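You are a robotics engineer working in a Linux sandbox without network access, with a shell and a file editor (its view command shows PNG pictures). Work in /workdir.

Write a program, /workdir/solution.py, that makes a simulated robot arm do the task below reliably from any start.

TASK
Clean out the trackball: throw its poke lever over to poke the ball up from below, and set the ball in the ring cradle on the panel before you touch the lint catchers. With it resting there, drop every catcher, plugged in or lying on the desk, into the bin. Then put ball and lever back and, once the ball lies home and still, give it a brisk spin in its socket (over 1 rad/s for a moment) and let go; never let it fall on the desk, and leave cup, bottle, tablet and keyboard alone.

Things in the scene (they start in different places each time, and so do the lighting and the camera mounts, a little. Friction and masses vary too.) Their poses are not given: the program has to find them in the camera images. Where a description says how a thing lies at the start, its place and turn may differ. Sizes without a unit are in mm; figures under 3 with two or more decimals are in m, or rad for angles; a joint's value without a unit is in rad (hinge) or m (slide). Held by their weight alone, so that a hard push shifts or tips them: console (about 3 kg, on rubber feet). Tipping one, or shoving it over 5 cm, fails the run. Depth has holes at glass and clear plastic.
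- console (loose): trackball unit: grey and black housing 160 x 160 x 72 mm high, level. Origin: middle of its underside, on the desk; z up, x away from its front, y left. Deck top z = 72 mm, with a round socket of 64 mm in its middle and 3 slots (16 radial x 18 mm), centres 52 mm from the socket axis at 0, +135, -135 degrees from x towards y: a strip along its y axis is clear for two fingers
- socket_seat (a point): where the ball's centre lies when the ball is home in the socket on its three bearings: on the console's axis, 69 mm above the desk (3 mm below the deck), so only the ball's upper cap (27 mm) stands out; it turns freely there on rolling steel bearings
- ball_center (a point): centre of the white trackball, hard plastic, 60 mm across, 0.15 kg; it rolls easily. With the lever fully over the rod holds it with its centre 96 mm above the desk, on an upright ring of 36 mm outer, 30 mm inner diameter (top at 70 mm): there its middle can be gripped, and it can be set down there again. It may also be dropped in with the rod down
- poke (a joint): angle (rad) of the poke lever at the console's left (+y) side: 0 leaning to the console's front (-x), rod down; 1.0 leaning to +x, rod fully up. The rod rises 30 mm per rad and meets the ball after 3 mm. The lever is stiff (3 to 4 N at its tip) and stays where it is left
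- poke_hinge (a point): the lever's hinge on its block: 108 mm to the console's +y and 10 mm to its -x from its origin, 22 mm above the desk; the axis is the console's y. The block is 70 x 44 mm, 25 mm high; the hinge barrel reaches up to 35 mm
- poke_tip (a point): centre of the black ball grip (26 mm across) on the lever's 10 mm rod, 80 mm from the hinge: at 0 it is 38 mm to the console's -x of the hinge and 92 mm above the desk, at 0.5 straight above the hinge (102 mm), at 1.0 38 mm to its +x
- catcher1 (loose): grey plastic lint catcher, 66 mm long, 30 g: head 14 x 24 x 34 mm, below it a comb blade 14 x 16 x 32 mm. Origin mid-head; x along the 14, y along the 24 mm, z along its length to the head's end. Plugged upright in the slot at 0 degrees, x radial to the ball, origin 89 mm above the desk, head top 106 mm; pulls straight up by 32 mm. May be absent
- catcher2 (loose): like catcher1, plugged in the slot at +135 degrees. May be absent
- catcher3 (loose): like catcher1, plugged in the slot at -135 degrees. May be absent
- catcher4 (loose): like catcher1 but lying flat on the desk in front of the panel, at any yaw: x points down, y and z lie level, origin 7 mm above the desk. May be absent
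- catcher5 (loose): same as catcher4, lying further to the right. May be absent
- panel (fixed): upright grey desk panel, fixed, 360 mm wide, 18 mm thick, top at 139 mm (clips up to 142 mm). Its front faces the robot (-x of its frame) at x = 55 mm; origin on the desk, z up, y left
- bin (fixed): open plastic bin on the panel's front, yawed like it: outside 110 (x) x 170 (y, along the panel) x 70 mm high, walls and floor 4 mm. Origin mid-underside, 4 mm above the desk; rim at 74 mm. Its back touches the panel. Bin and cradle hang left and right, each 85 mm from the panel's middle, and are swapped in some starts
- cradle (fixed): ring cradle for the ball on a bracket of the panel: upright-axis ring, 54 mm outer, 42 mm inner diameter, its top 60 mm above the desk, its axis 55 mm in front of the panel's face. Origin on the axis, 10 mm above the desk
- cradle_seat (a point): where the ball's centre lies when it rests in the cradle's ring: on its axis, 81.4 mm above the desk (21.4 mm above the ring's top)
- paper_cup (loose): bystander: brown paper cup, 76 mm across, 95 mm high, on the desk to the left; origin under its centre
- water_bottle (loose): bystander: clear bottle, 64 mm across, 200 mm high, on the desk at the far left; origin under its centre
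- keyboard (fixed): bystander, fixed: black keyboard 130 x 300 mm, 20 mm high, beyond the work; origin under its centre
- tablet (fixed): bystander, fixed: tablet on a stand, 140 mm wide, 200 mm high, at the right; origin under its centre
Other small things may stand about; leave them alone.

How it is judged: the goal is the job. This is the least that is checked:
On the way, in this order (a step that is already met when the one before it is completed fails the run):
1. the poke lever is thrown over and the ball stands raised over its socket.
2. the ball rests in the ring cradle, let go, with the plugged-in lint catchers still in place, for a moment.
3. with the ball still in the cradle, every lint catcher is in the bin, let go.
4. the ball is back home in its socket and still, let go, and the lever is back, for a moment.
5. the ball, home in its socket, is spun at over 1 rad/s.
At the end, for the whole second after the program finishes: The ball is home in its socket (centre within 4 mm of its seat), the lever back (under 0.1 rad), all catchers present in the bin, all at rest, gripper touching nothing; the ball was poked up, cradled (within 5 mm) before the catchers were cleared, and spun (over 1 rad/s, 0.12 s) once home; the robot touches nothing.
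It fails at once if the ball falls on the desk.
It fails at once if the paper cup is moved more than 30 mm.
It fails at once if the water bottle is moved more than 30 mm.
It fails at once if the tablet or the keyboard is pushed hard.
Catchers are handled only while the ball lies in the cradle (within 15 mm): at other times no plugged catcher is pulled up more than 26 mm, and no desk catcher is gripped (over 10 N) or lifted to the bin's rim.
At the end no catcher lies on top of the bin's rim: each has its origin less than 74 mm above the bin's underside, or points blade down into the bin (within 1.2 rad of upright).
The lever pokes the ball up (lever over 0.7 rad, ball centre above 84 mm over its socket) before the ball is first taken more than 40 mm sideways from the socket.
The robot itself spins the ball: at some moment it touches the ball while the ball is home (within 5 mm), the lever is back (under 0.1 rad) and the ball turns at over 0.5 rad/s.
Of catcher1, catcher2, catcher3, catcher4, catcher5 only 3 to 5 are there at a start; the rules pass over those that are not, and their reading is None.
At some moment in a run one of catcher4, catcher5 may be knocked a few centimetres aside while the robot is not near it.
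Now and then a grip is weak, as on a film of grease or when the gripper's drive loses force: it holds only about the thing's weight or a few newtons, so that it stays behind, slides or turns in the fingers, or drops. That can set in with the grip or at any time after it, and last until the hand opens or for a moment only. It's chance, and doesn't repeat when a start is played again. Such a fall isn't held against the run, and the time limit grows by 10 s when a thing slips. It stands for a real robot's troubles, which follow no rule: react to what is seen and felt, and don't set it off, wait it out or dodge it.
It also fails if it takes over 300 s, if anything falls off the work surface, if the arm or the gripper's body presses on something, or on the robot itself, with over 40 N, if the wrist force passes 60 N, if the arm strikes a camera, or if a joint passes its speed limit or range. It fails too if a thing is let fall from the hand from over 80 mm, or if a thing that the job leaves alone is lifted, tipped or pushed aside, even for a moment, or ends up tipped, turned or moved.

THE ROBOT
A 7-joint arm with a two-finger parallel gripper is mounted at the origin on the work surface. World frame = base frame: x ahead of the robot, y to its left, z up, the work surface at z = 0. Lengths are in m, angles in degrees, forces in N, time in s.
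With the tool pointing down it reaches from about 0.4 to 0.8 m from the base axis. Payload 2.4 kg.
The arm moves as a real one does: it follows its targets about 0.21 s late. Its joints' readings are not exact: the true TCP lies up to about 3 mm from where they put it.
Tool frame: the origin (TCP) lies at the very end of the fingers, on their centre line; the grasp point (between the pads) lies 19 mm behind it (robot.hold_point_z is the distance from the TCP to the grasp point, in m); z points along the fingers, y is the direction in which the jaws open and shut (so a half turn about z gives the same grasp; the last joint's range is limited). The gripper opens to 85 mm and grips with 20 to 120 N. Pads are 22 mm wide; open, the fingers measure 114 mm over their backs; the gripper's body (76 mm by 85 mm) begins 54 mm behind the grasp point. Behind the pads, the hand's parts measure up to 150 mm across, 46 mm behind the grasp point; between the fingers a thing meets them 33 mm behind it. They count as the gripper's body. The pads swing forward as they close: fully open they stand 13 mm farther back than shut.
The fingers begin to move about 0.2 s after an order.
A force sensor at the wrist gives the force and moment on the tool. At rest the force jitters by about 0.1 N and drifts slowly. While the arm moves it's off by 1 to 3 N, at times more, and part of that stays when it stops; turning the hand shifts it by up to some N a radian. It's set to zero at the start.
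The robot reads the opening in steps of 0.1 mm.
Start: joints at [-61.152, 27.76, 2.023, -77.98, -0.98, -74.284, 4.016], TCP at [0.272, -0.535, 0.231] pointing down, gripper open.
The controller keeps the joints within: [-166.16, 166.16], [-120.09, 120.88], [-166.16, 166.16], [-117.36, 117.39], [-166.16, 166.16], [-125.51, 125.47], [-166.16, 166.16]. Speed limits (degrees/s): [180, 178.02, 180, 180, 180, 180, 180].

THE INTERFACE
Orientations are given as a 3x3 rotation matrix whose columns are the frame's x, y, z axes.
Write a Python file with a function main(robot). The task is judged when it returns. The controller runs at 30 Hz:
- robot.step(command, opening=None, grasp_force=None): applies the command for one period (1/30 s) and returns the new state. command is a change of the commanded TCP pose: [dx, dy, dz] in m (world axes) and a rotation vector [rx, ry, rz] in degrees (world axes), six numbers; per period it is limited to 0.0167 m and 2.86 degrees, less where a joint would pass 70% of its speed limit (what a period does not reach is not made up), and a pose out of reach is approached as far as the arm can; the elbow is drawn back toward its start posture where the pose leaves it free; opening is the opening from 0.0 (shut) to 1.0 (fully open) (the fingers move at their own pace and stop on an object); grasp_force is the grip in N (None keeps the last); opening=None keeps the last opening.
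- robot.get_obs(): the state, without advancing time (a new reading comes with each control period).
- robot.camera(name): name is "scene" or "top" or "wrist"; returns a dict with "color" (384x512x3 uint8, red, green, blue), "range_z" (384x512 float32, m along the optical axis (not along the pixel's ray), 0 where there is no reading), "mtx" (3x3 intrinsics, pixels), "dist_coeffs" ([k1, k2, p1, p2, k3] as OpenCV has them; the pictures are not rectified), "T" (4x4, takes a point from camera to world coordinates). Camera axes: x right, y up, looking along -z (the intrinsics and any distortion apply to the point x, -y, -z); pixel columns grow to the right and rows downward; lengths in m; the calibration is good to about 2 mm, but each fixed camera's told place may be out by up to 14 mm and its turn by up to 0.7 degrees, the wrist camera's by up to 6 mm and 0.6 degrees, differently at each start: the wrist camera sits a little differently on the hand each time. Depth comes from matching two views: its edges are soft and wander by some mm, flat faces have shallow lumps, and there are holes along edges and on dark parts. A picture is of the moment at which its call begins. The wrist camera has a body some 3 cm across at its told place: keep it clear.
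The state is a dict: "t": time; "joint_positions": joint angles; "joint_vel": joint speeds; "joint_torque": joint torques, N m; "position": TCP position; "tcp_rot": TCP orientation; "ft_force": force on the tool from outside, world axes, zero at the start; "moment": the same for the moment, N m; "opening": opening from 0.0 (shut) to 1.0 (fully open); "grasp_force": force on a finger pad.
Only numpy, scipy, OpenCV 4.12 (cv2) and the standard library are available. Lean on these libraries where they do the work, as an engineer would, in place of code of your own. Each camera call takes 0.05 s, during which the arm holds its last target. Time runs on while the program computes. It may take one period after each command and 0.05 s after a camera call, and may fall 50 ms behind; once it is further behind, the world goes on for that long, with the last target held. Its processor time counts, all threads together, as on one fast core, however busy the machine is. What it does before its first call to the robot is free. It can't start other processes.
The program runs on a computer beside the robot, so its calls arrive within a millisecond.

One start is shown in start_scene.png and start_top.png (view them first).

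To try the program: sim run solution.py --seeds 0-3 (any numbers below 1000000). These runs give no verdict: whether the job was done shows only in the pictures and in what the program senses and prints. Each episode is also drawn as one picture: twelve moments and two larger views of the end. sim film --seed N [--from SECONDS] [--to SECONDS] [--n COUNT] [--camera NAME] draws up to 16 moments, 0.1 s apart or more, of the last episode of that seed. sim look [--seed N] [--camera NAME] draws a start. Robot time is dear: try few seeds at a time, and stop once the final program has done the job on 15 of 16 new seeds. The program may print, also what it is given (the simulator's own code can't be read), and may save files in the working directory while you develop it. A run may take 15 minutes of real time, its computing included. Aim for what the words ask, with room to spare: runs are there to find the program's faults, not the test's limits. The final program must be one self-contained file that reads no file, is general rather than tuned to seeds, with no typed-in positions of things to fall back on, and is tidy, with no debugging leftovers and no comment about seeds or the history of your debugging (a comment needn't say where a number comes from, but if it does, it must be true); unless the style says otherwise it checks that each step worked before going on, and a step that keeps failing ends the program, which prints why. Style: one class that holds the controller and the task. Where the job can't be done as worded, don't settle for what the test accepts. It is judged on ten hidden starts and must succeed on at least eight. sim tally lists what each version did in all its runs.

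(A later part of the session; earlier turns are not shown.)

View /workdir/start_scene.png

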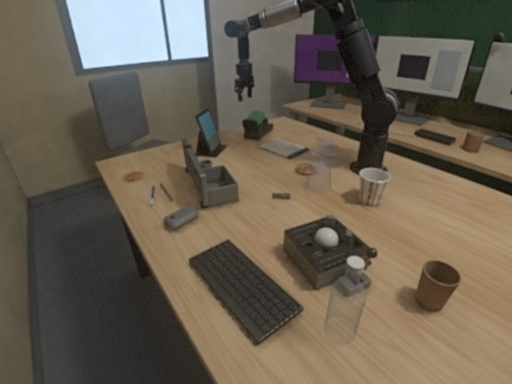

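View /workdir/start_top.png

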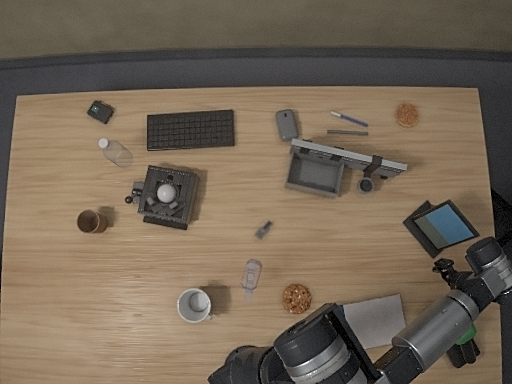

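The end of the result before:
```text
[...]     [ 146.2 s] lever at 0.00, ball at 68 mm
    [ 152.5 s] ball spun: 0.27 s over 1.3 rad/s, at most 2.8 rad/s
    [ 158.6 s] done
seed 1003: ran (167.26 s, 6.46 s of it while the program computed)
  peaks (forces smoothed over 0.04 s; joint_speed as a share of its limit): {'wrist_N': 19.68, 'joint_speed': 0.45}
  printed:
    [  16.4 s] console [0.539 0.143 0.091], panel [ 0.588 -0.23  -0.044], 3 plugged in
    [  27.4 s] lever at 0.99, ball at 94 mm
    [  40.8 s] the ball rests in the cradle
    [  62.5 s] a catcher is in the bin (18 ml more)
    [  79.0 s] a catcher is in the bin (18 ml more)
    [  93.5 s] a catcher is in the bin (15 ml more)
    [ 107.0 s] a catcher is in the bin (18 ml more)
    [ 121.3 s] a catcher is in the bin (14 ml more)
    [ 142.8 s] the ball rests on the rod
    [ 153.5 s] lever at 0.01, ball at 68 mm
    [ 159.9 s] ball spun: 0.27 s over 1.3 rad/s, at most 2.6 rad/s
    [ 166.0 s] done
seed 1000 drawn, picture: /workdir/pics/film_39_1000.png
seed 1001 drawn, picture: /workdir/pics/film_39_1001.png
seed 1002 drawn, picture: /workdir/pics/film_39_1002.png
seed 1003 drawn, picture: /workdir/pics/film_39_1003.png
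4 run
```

```bash
cd /workdir && ls pics | tail -20; python3 -c "
import cv2
im=cv2.imread('pics/film_39_1000.png');print(im.shape)
import numpy as np
o=[cv2.imread(f'pics/film_39_{s}.png')[675:] for s in range(1000,1004)]
cv2.imwrite('m.png',np.vstack(o));print(np.vstack(o).shape)"; sim tally | tail -20
```

View /workdir/m.png

```text
look_62.png
look_63.png
look_64.png
look_65.png
look_66.png
look_67.png
look_68.png
look_69.png
look_70.png
look_71.png
look_72.png
look_73.png
look_74.png
look_75.png
look_76.png
look_77.png
look_78.png
look_79.png
part_0_5.png
part_1_100.png
(1125, 1200, 3)
(1800, 1200, 3)
versions 1-4: 6 runs
version 5, dev.py: 1 runs, on seeds 5; peak wrist force 15 N, highest fall 19 mm, largest shift of a thing to be left alone 0 mm
version 6, dev.py: 2 runs, on seeds 2,28; peak wrist force 1 N, highest fall 0 mm, largest shift of a thing to be left alone 0 mm
version 7, dev.py: 2 runs, on seeds 2,28; peak wrist force 17 N, highest fall 17 mm, largest shift of a thing to be left alone 0 mm
version 8, cap.py: 10 runs, on seeds 13,15,20,26,31,50-51,61,68,71; peak wrist force 0 N, highest fall 0 mm, largest shift of a thing to be left alone 0 mm
version 9, dev.py: 4 runs, on seeds 50-51,100-101; peak wrist force 14 N, highest fall 21 mm, largest shift of a thing to be left alone 0 mm
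version 10, dev.py: 2 runs, on seeds 41,50; peak wrist force 11 N, highest fall 14 mm, largest shift of a thing to be left alone 0 mm
version 11, dev.py: 2 runs, on seeds 51,100; peak wrist force 4 N, highest fall 44 mm, largest shift of a thing to be left alone 3 mm
version 12, dev.py: 1 runs, on seeds 41; peak wrist force 13 N, highest fall 16 mm, largest shift of a thing to be left alone 0 mm
version 13, dev.py: 1 runs, on seeds 51; peak wrist force 9 N, highest fall 45 mm, largest shift of a thing to be left alone 0 mm
version 14, dev.py: 2 runs, on seeds 28,51; peak wrist force 19 N, highest fall 114 mm, largest shift of a thing to be left alone 0 mm
version 15, dev.py: 2 runs, on seeds 28,51; peak wrist force 25 N, highest fall 126 mm, largest shift of a thing to be left alone 0 mm
version 16, solution.py as it stands: 4 runs, on seeds 1000-1003; peak wrist force 20 N, highest fall 21 mm, largest shift of a thing to be left alone 0 mm
```

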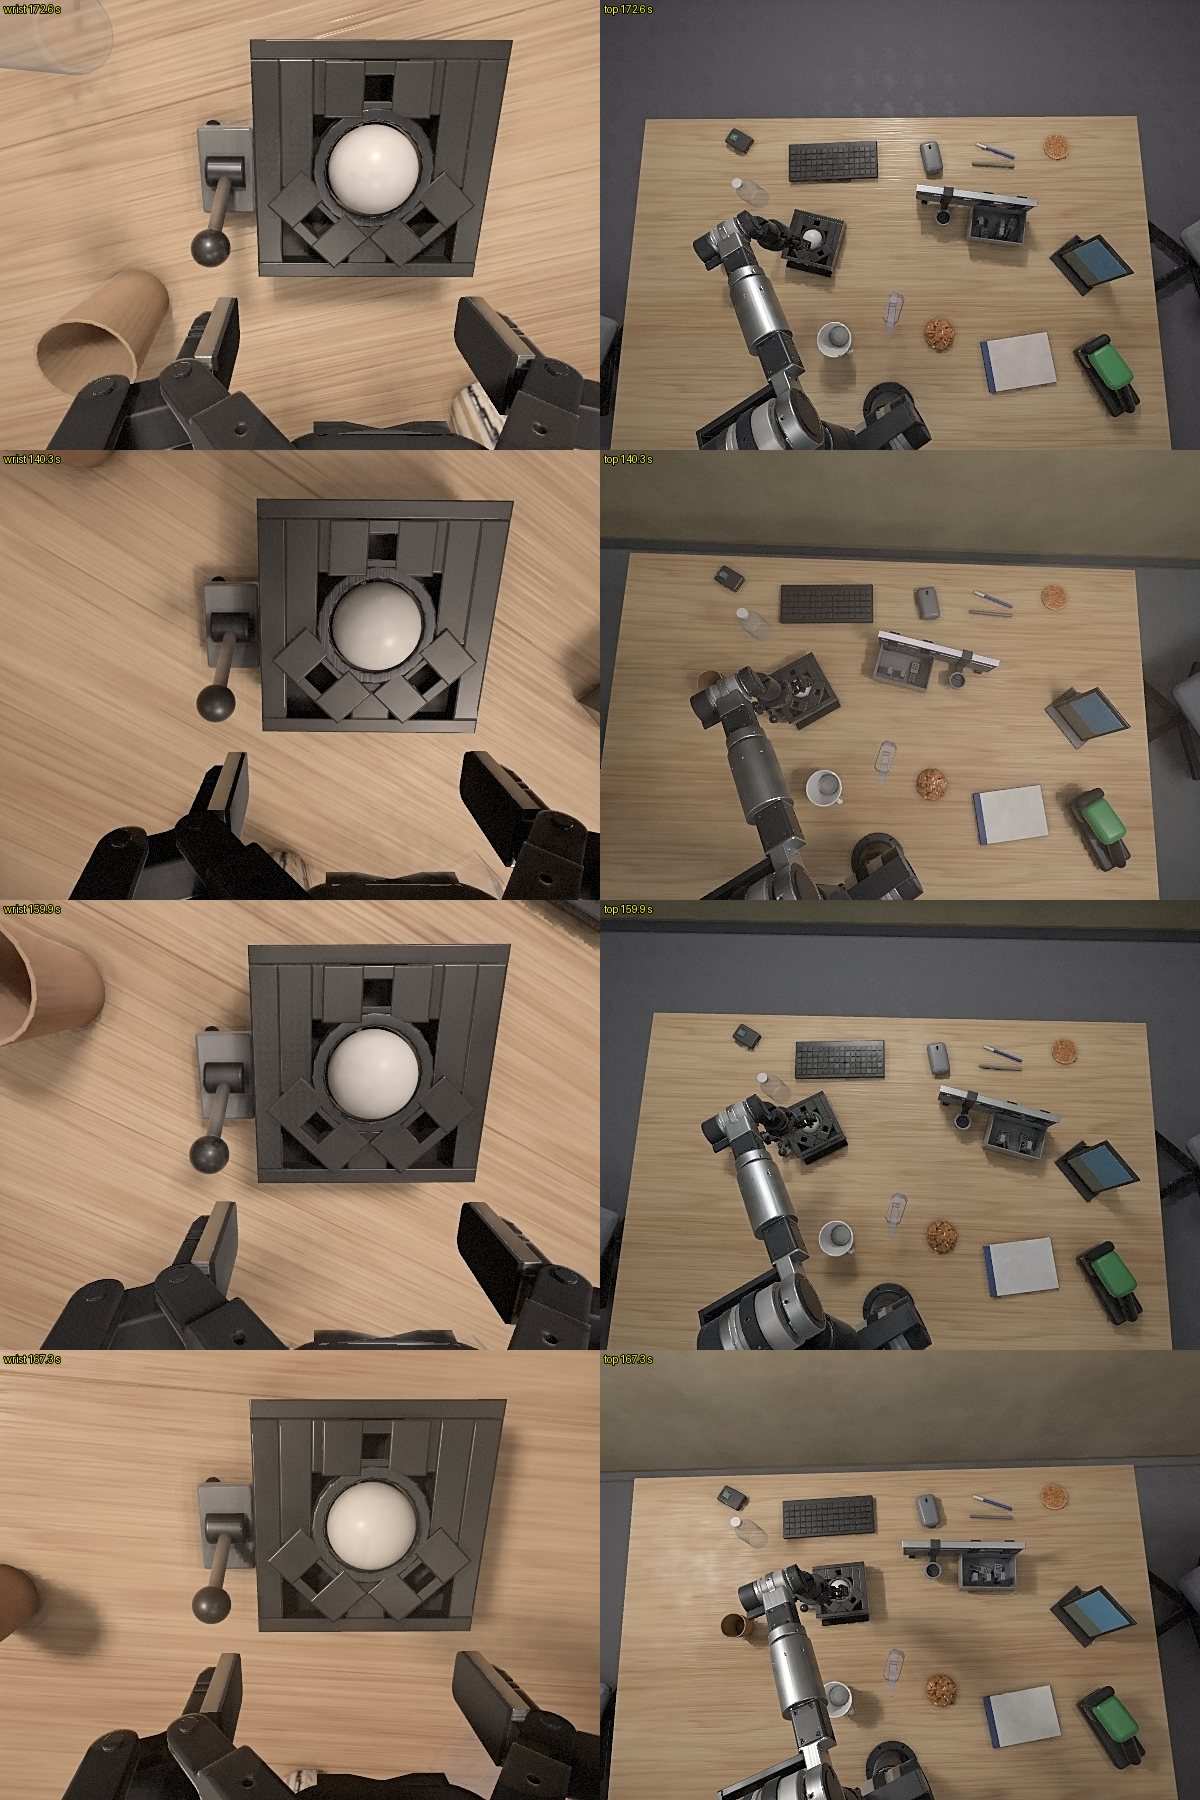

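```bash
cd /workdir && sim run solution.py --seeds 1004-1007 2>&1 | tail -120
```

```text
seed 1004: ran (174.01 s, 6.61 s of it while the program computed)
  peaks (forces smoothed over 0.04 s; joint_speed as a share of its limit): {'wrist_N': 11.3, 'joint_speed': 0.61}
  printed:
    [  17.7 s] console [0.564 0.247 0.214], panel [ 0.521 -0.206 -0.222], 3 plugged in
    [  30.1 s] lever at 0.98, ball at 95 mm
    [  45.5 s] the ball rests in the cradle
    [  68.9 s] a catcher is in the bin (17 ml more)
    [  83.7 s] a catcher is in the bin (17 ml more)
    [  97.3 s] a catcher is in the bin (14 ml more)
    [ 110.3 s] a catcher is in the bin (17 ml more)
    [ 124.2 s] a catcher is in the bin (17 ml more)
    [ 148.9 s] the ball rests on the rod
    [ 160.1 s] lever at -0.00, ball at 69 mm
    [ 166.6 s] ball spun: 0.27 s over 1.3 rad/s, at most 2.6 rad/s
    [ 172.7 s] done
seed 1005: ran (136.01 s, 4.96 s of it while the program computed)
  peaks (forces smoothed over 0.04 s; joint_speed as a share of its limit): {'wrist_N': 8.44, 'joint_speed': 0.42}
  printed:
    [  16.8 s] console [0.527 0.105 0.268], panel [ 0.625 -0.236 -0.057], 2 plugged in
    [  28.6 s] lever at 0.99, ball at 95 mm
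    [  42.9 s] the ball rests in the cradle
    [  63.5 s] a catcher is in the bin (17 ml more)
    [  75.8 s] a catcher is in the bin (15 ml more)
    [  88.1 s] a catcher is in the bin (13 ml more)
    [ 111.2 s] the ball rests on the rod
    [ 122.1 s] lever at 0.02, ball at 69 mm
    [ 128.6 s] ball spun: 0.27 s over 1.3 rad/s, at most 2.6 rad/s
    [ 134.7 s] done
seed 1006: ran (137.84 s, 5.09 s of it while the program computed)
  peaks (forces smoothed over 0.04 s; joint_speed as a share of its limit): {'wrist_N': 11.74, 'joint_speed': 0.47}
  printed:
    [  17.2 s] console [ 0.542  0.052 -0.591], panel [ 0.541 -0.272 -0.132], 2 plugged in
    [  28.8 s] lever at 1.00, ball at 96 mm
    [  43.1 s] the ball rests in the cradle
    [  65.3 s] a catcher is in the bin (16 ml more)
    [  78.0 s] a catcher is in the bin (16 ml more)
    [  90.1 s] a catcher is in the bin (13 ml more)
    [ 113.1 s] the ball rests on the rod
    [ 124.0 s] lever at 0.03, ball at 69 mm
    [ 130.4 s] ball spun: 0.27 s over 1.3 rad/s, at most 2.7 rad/s
    [ 136.5 s] done
seed 1007: ran (137.13 s, 5.5 s of it while the program computed)
  peaks (forces smoothed over 0.04 s; joint_speed as a share of its limit): {'wrist_N': 10.75, 'joint_speed': 0.47}
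  printed:
    [  16.9 s] console [0.567 0.283 0.345], panel [ 0.57  -0.093 -0.157], 1 plugged in
    [  27.8 s] lever at 1.01, ball at 96 mm
    [  41.0 s] the ball rests in the cradle
    [  62.0 s] a catcher is in the bin (19 ml more)
    [  76.7 s] a catcher is in the bin (15 ml more)
    [  91.0 s] a catcher is in the bin (16 ml more)
    [ 112.3 s] the ball rests on the rod
    [ 123.3 s] lever at 0.02, ball at 69 mm
    [ 129.7 s] ball spun: 0.23 s over 1.3 rad/s, at most 2.7 rad/s
    [ 135.8 s] done
seed 1004 drawn, picture: /workdir/pics/film_43_1004.png
seed 1005 drawn, picture: /workdir/pics/film_43_1005.png
seed 1006 drawn, picture: /workdir/pics/film_43_1006.png
seed 1007 drawn, picture: /workdir/pics/film_43_1007.png
4 run
```

```bash
cd /workdir && cat > ends.py <<'E'
import cv2,sys,glob,numpy as np
o=[cv2.imread(sorted(glob.glob(f'pics/film_*_{s}.png'))[-1])[675:] for s in sys.argv[1:]]
cv2.imwrite('m.png',np.vstack(o))
E
python3 ends.py 1004 1005 1006 1007
```

View /workdir/m.png

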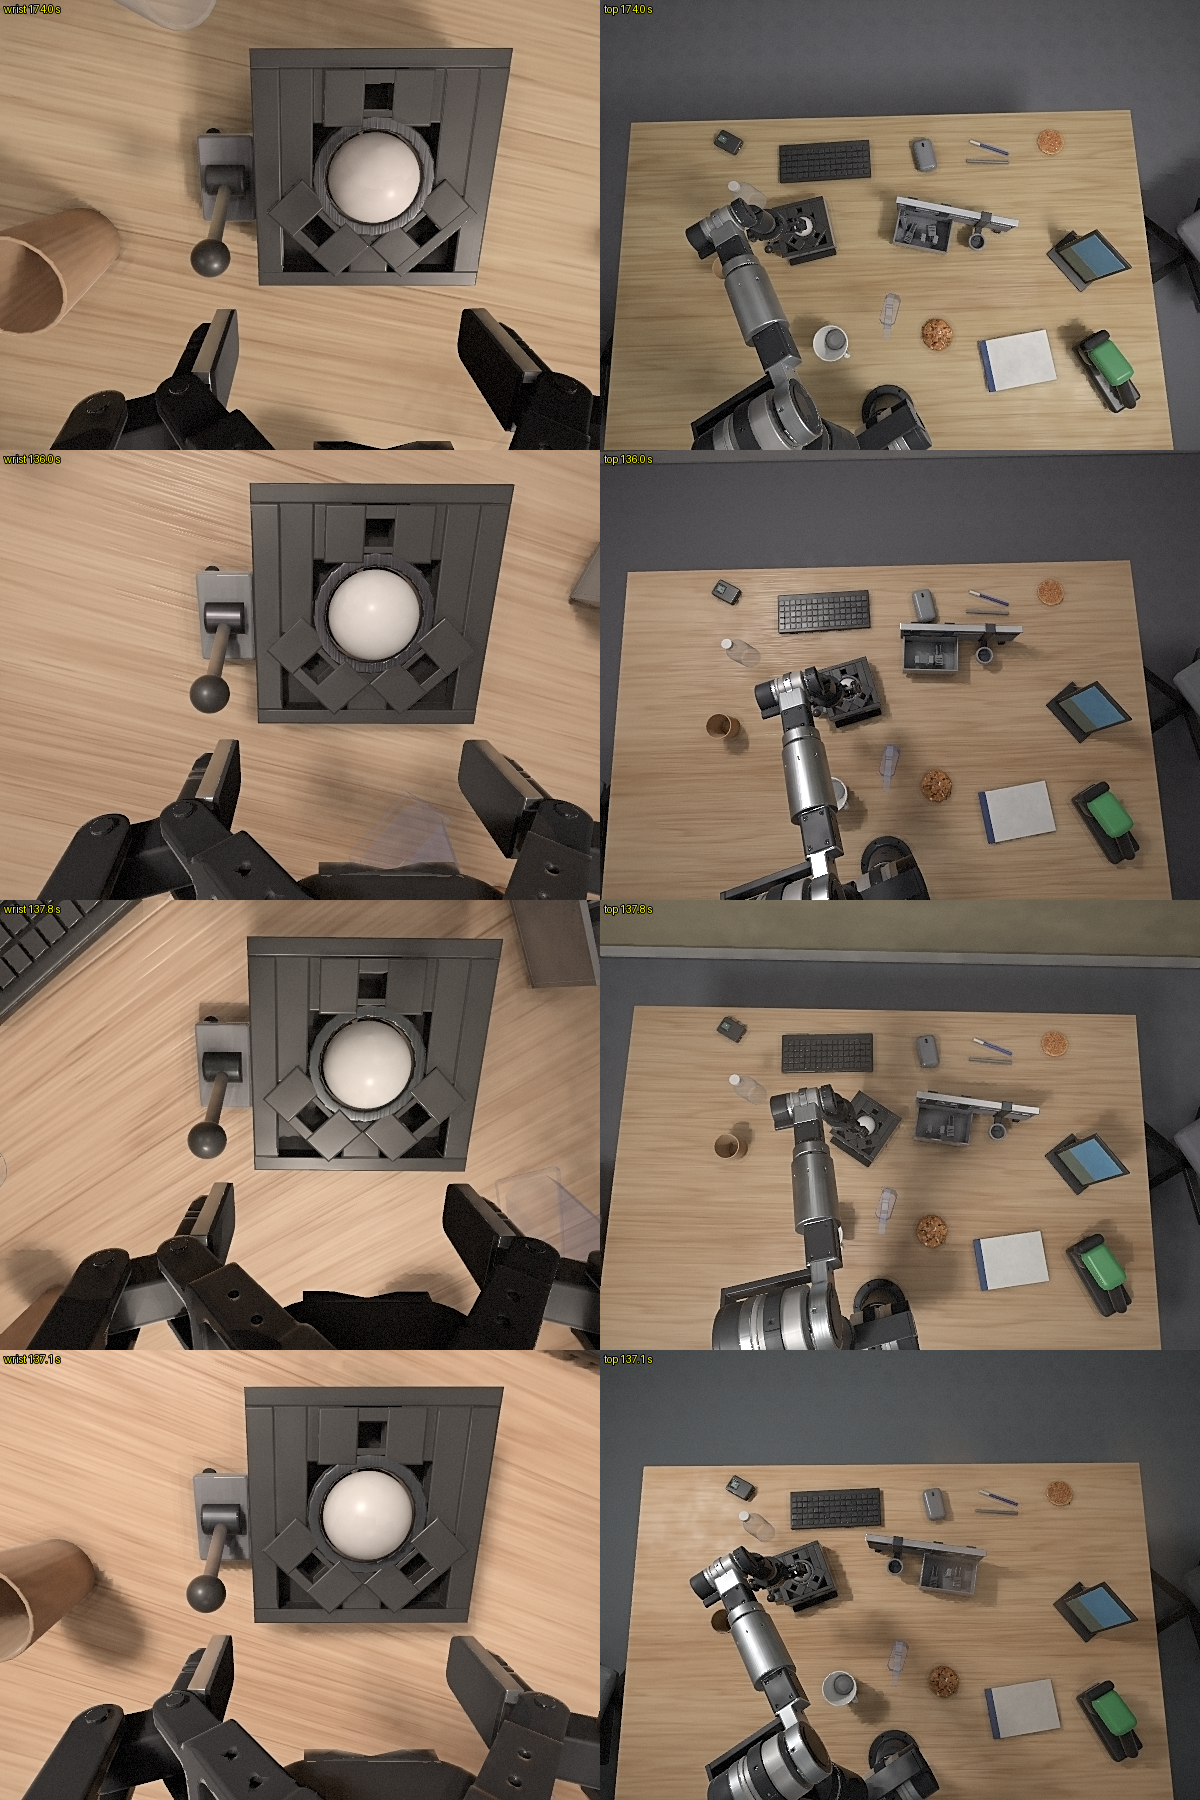

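```bash
cd /workdir && sim run solution.py --seeds 1008-1011 2>&1 | tail -120; python3 ends.py 1008 1009 1010 1011
```

View /workdir/m.png

```text
seed 1008: ran (139.61 s, 5.47 s of it while the program computed)
  peaks (forces smoothed over 0.04 s; joint_speed as a share of its limit): {'wrist_N': 7.95, 'joint_speed': 0.41}
  printed:
    [  16.9 s] console [0.58  0.213 0.387], panel [ 0.611 -0.212 -0.16 ], 1 plugged in
    [  28.1 s] lever at 0.97, ball at 95 mm
    [  41.6 s] the ball rests in the cradle
    [  63.9 s] a catcher is in the bin (18 ml more)
    [  78.3 s] a catcher is in the bin (18 ml more)
    [  93.0 s] a catcher is in the bin (16 ml more)
    [ 115.0 s] the ball rests on the rod
    [ 125.8 s] lever at -0.00, ball at 69 mm
    [ 132.2 s] ball spun: 0.23 s over 1.3 rad/s, at most 2.8 rad/s
    [ 138.3 s] done
seed 1009: ran (146.11 s, 4.96 s of it while the program computed)
  peaks (forces smoothed over 0.04 s; joint_speed as a share of its limit): {'wrist_N': 12.08, 'joint_speed': 0.42}
  printed:
    [  18.9 s] console [ 0.433  0.224 -0.072], panel [ 0.573 -0.237 -0.002], 2 plugged in
    [  31.1 s] lever at 0.98, ball at 95 mm
    [  46.5 s] the ball rests in the cradle
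    [  69.0 s] a catcher is in the bin (17 ml more)
    [  82.6 s] a catcher is in the bin (17 ml more)
    [  96.2 s] a catcher is in the bin (18 ml more)
    [ 121.4 s] the ball rests on the rod
    [ 132.2 s] lever at 0.00, ball at 69 mm
    [ 138.7 s] ball spun: 0.27 s over 1.3 rad/s, at most 2.7 rad/s
    [ 144.8 s] done
seed 1010: ran (192.86 s, 8.38 s of it while the program computed)
  peaks (forces smoothed over 0.04 s; joint_speed as a share of its limit): {'wrist_N': 12.57, 'joint_speed': 0.42}
  printed:
    [  17.9 s] console [0.562 0.267 0.034], panel [ 0.612 -0.161 -0.246], 3 plugged in
    [  30.2 s] lever at 1.00, ball at 95 mm
    [  45.2 s] the ball rests in the cradle
    [  64.5 s] trouble with a catcher: it slipped out of the hand
    [  80.8 s] a catcher is in the bin (18 ml more)
    [  93.9 s] a catcher is in the bin (16 ml more)
    [ 107.5 s] a catcher is in the bin (14 ml more)
    [ 120.5 s] a catcher is in the bin (19 ml more)
    [ 143.5 s] a catcher is in the bin (16 ml more)
    [ 167.8 s] the ball rests on the rod
    [ 179.0 s] lever at 0.02, ball at 69 mm
    [ 185.5 s] ball spun: 0.27 s over 1.3 rad/s, at most 2.7 rad/s
    [ 191.6 s] done
seed 1011: ran (153.19 s, 5.97 s of it while the program computed)
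  peaks (forces smoothed over 0.04 s; joint_speed as a share of its limit): {'wrist_N': 12.33, 'joint_speed': 0.47}
  printed:
    [  18.1 s] console [0.433 0.19  0.339], panel [ 0.587 -0.155 -0.094], 2 plugged in
    [  29.5 s] lever at 1.00, ball at 96 mm
    [  44.2 s] the ball rests in the cradle
    [  65.4 s] a catcher is in the bin (17 ml more)
    [  79.7 s] a catcher is in the bin (18 ml more)
    [  92.4 s] a catcher is in the bin (15 ml more)
    [ 105.4 s] a catcher is in the bin (16 ml more)
    [ 128.6 s] the ball rests on the rod
    [ 139.3 s] lever at 0.01, ball at 69 mm
    [ 145.8 s] ball spun: 0.27 s over 1.3 rad/s, at most 2.6 rad/s
    [ 151.9 s] done
seed 1008 drawn, picture: /workdir/pics/film_47_1008.png
seed 1009 drawn, picture: /workdir/pics/film_47_1009.png
seed 1010 drawn, picture: /workdir/pics/film_47_1010.png
seed 1011 drawn, picture: /workdir/pics/film_47_1011.png
4 run
```

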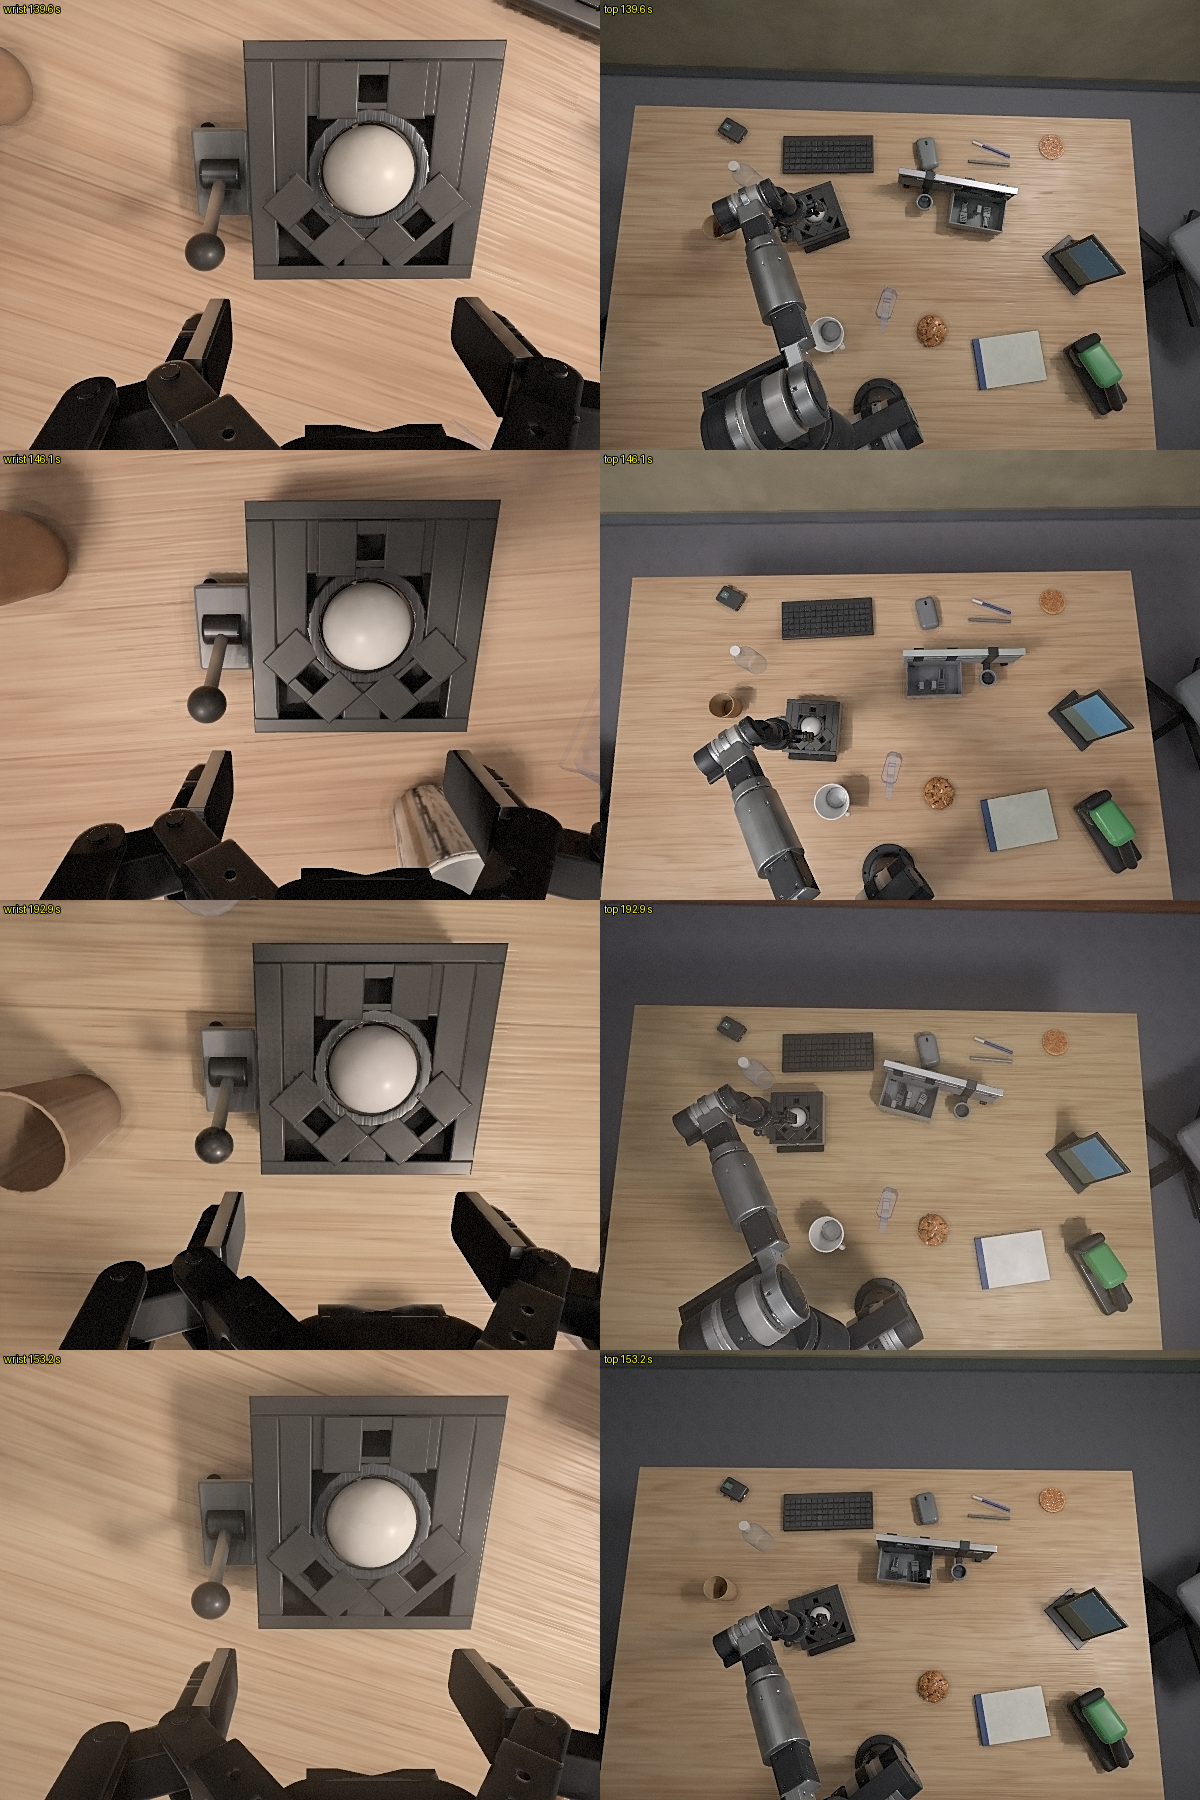

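```bash
cd /workdir && sim film --seed 1010 --from 58 --to 68 --n 12 --camera scene; sim tally | tail -1
```

```text
picture: /workdir/pics/part_2_1010.png
version 16, solution.py as it stands: 12 runs, on seeds 1000-1011; peak wrist force 20 N, highest fall 27 mm, largest shift of a thing to be left alone 0 mm
```

View /workdir/pics/part_2_1010.png

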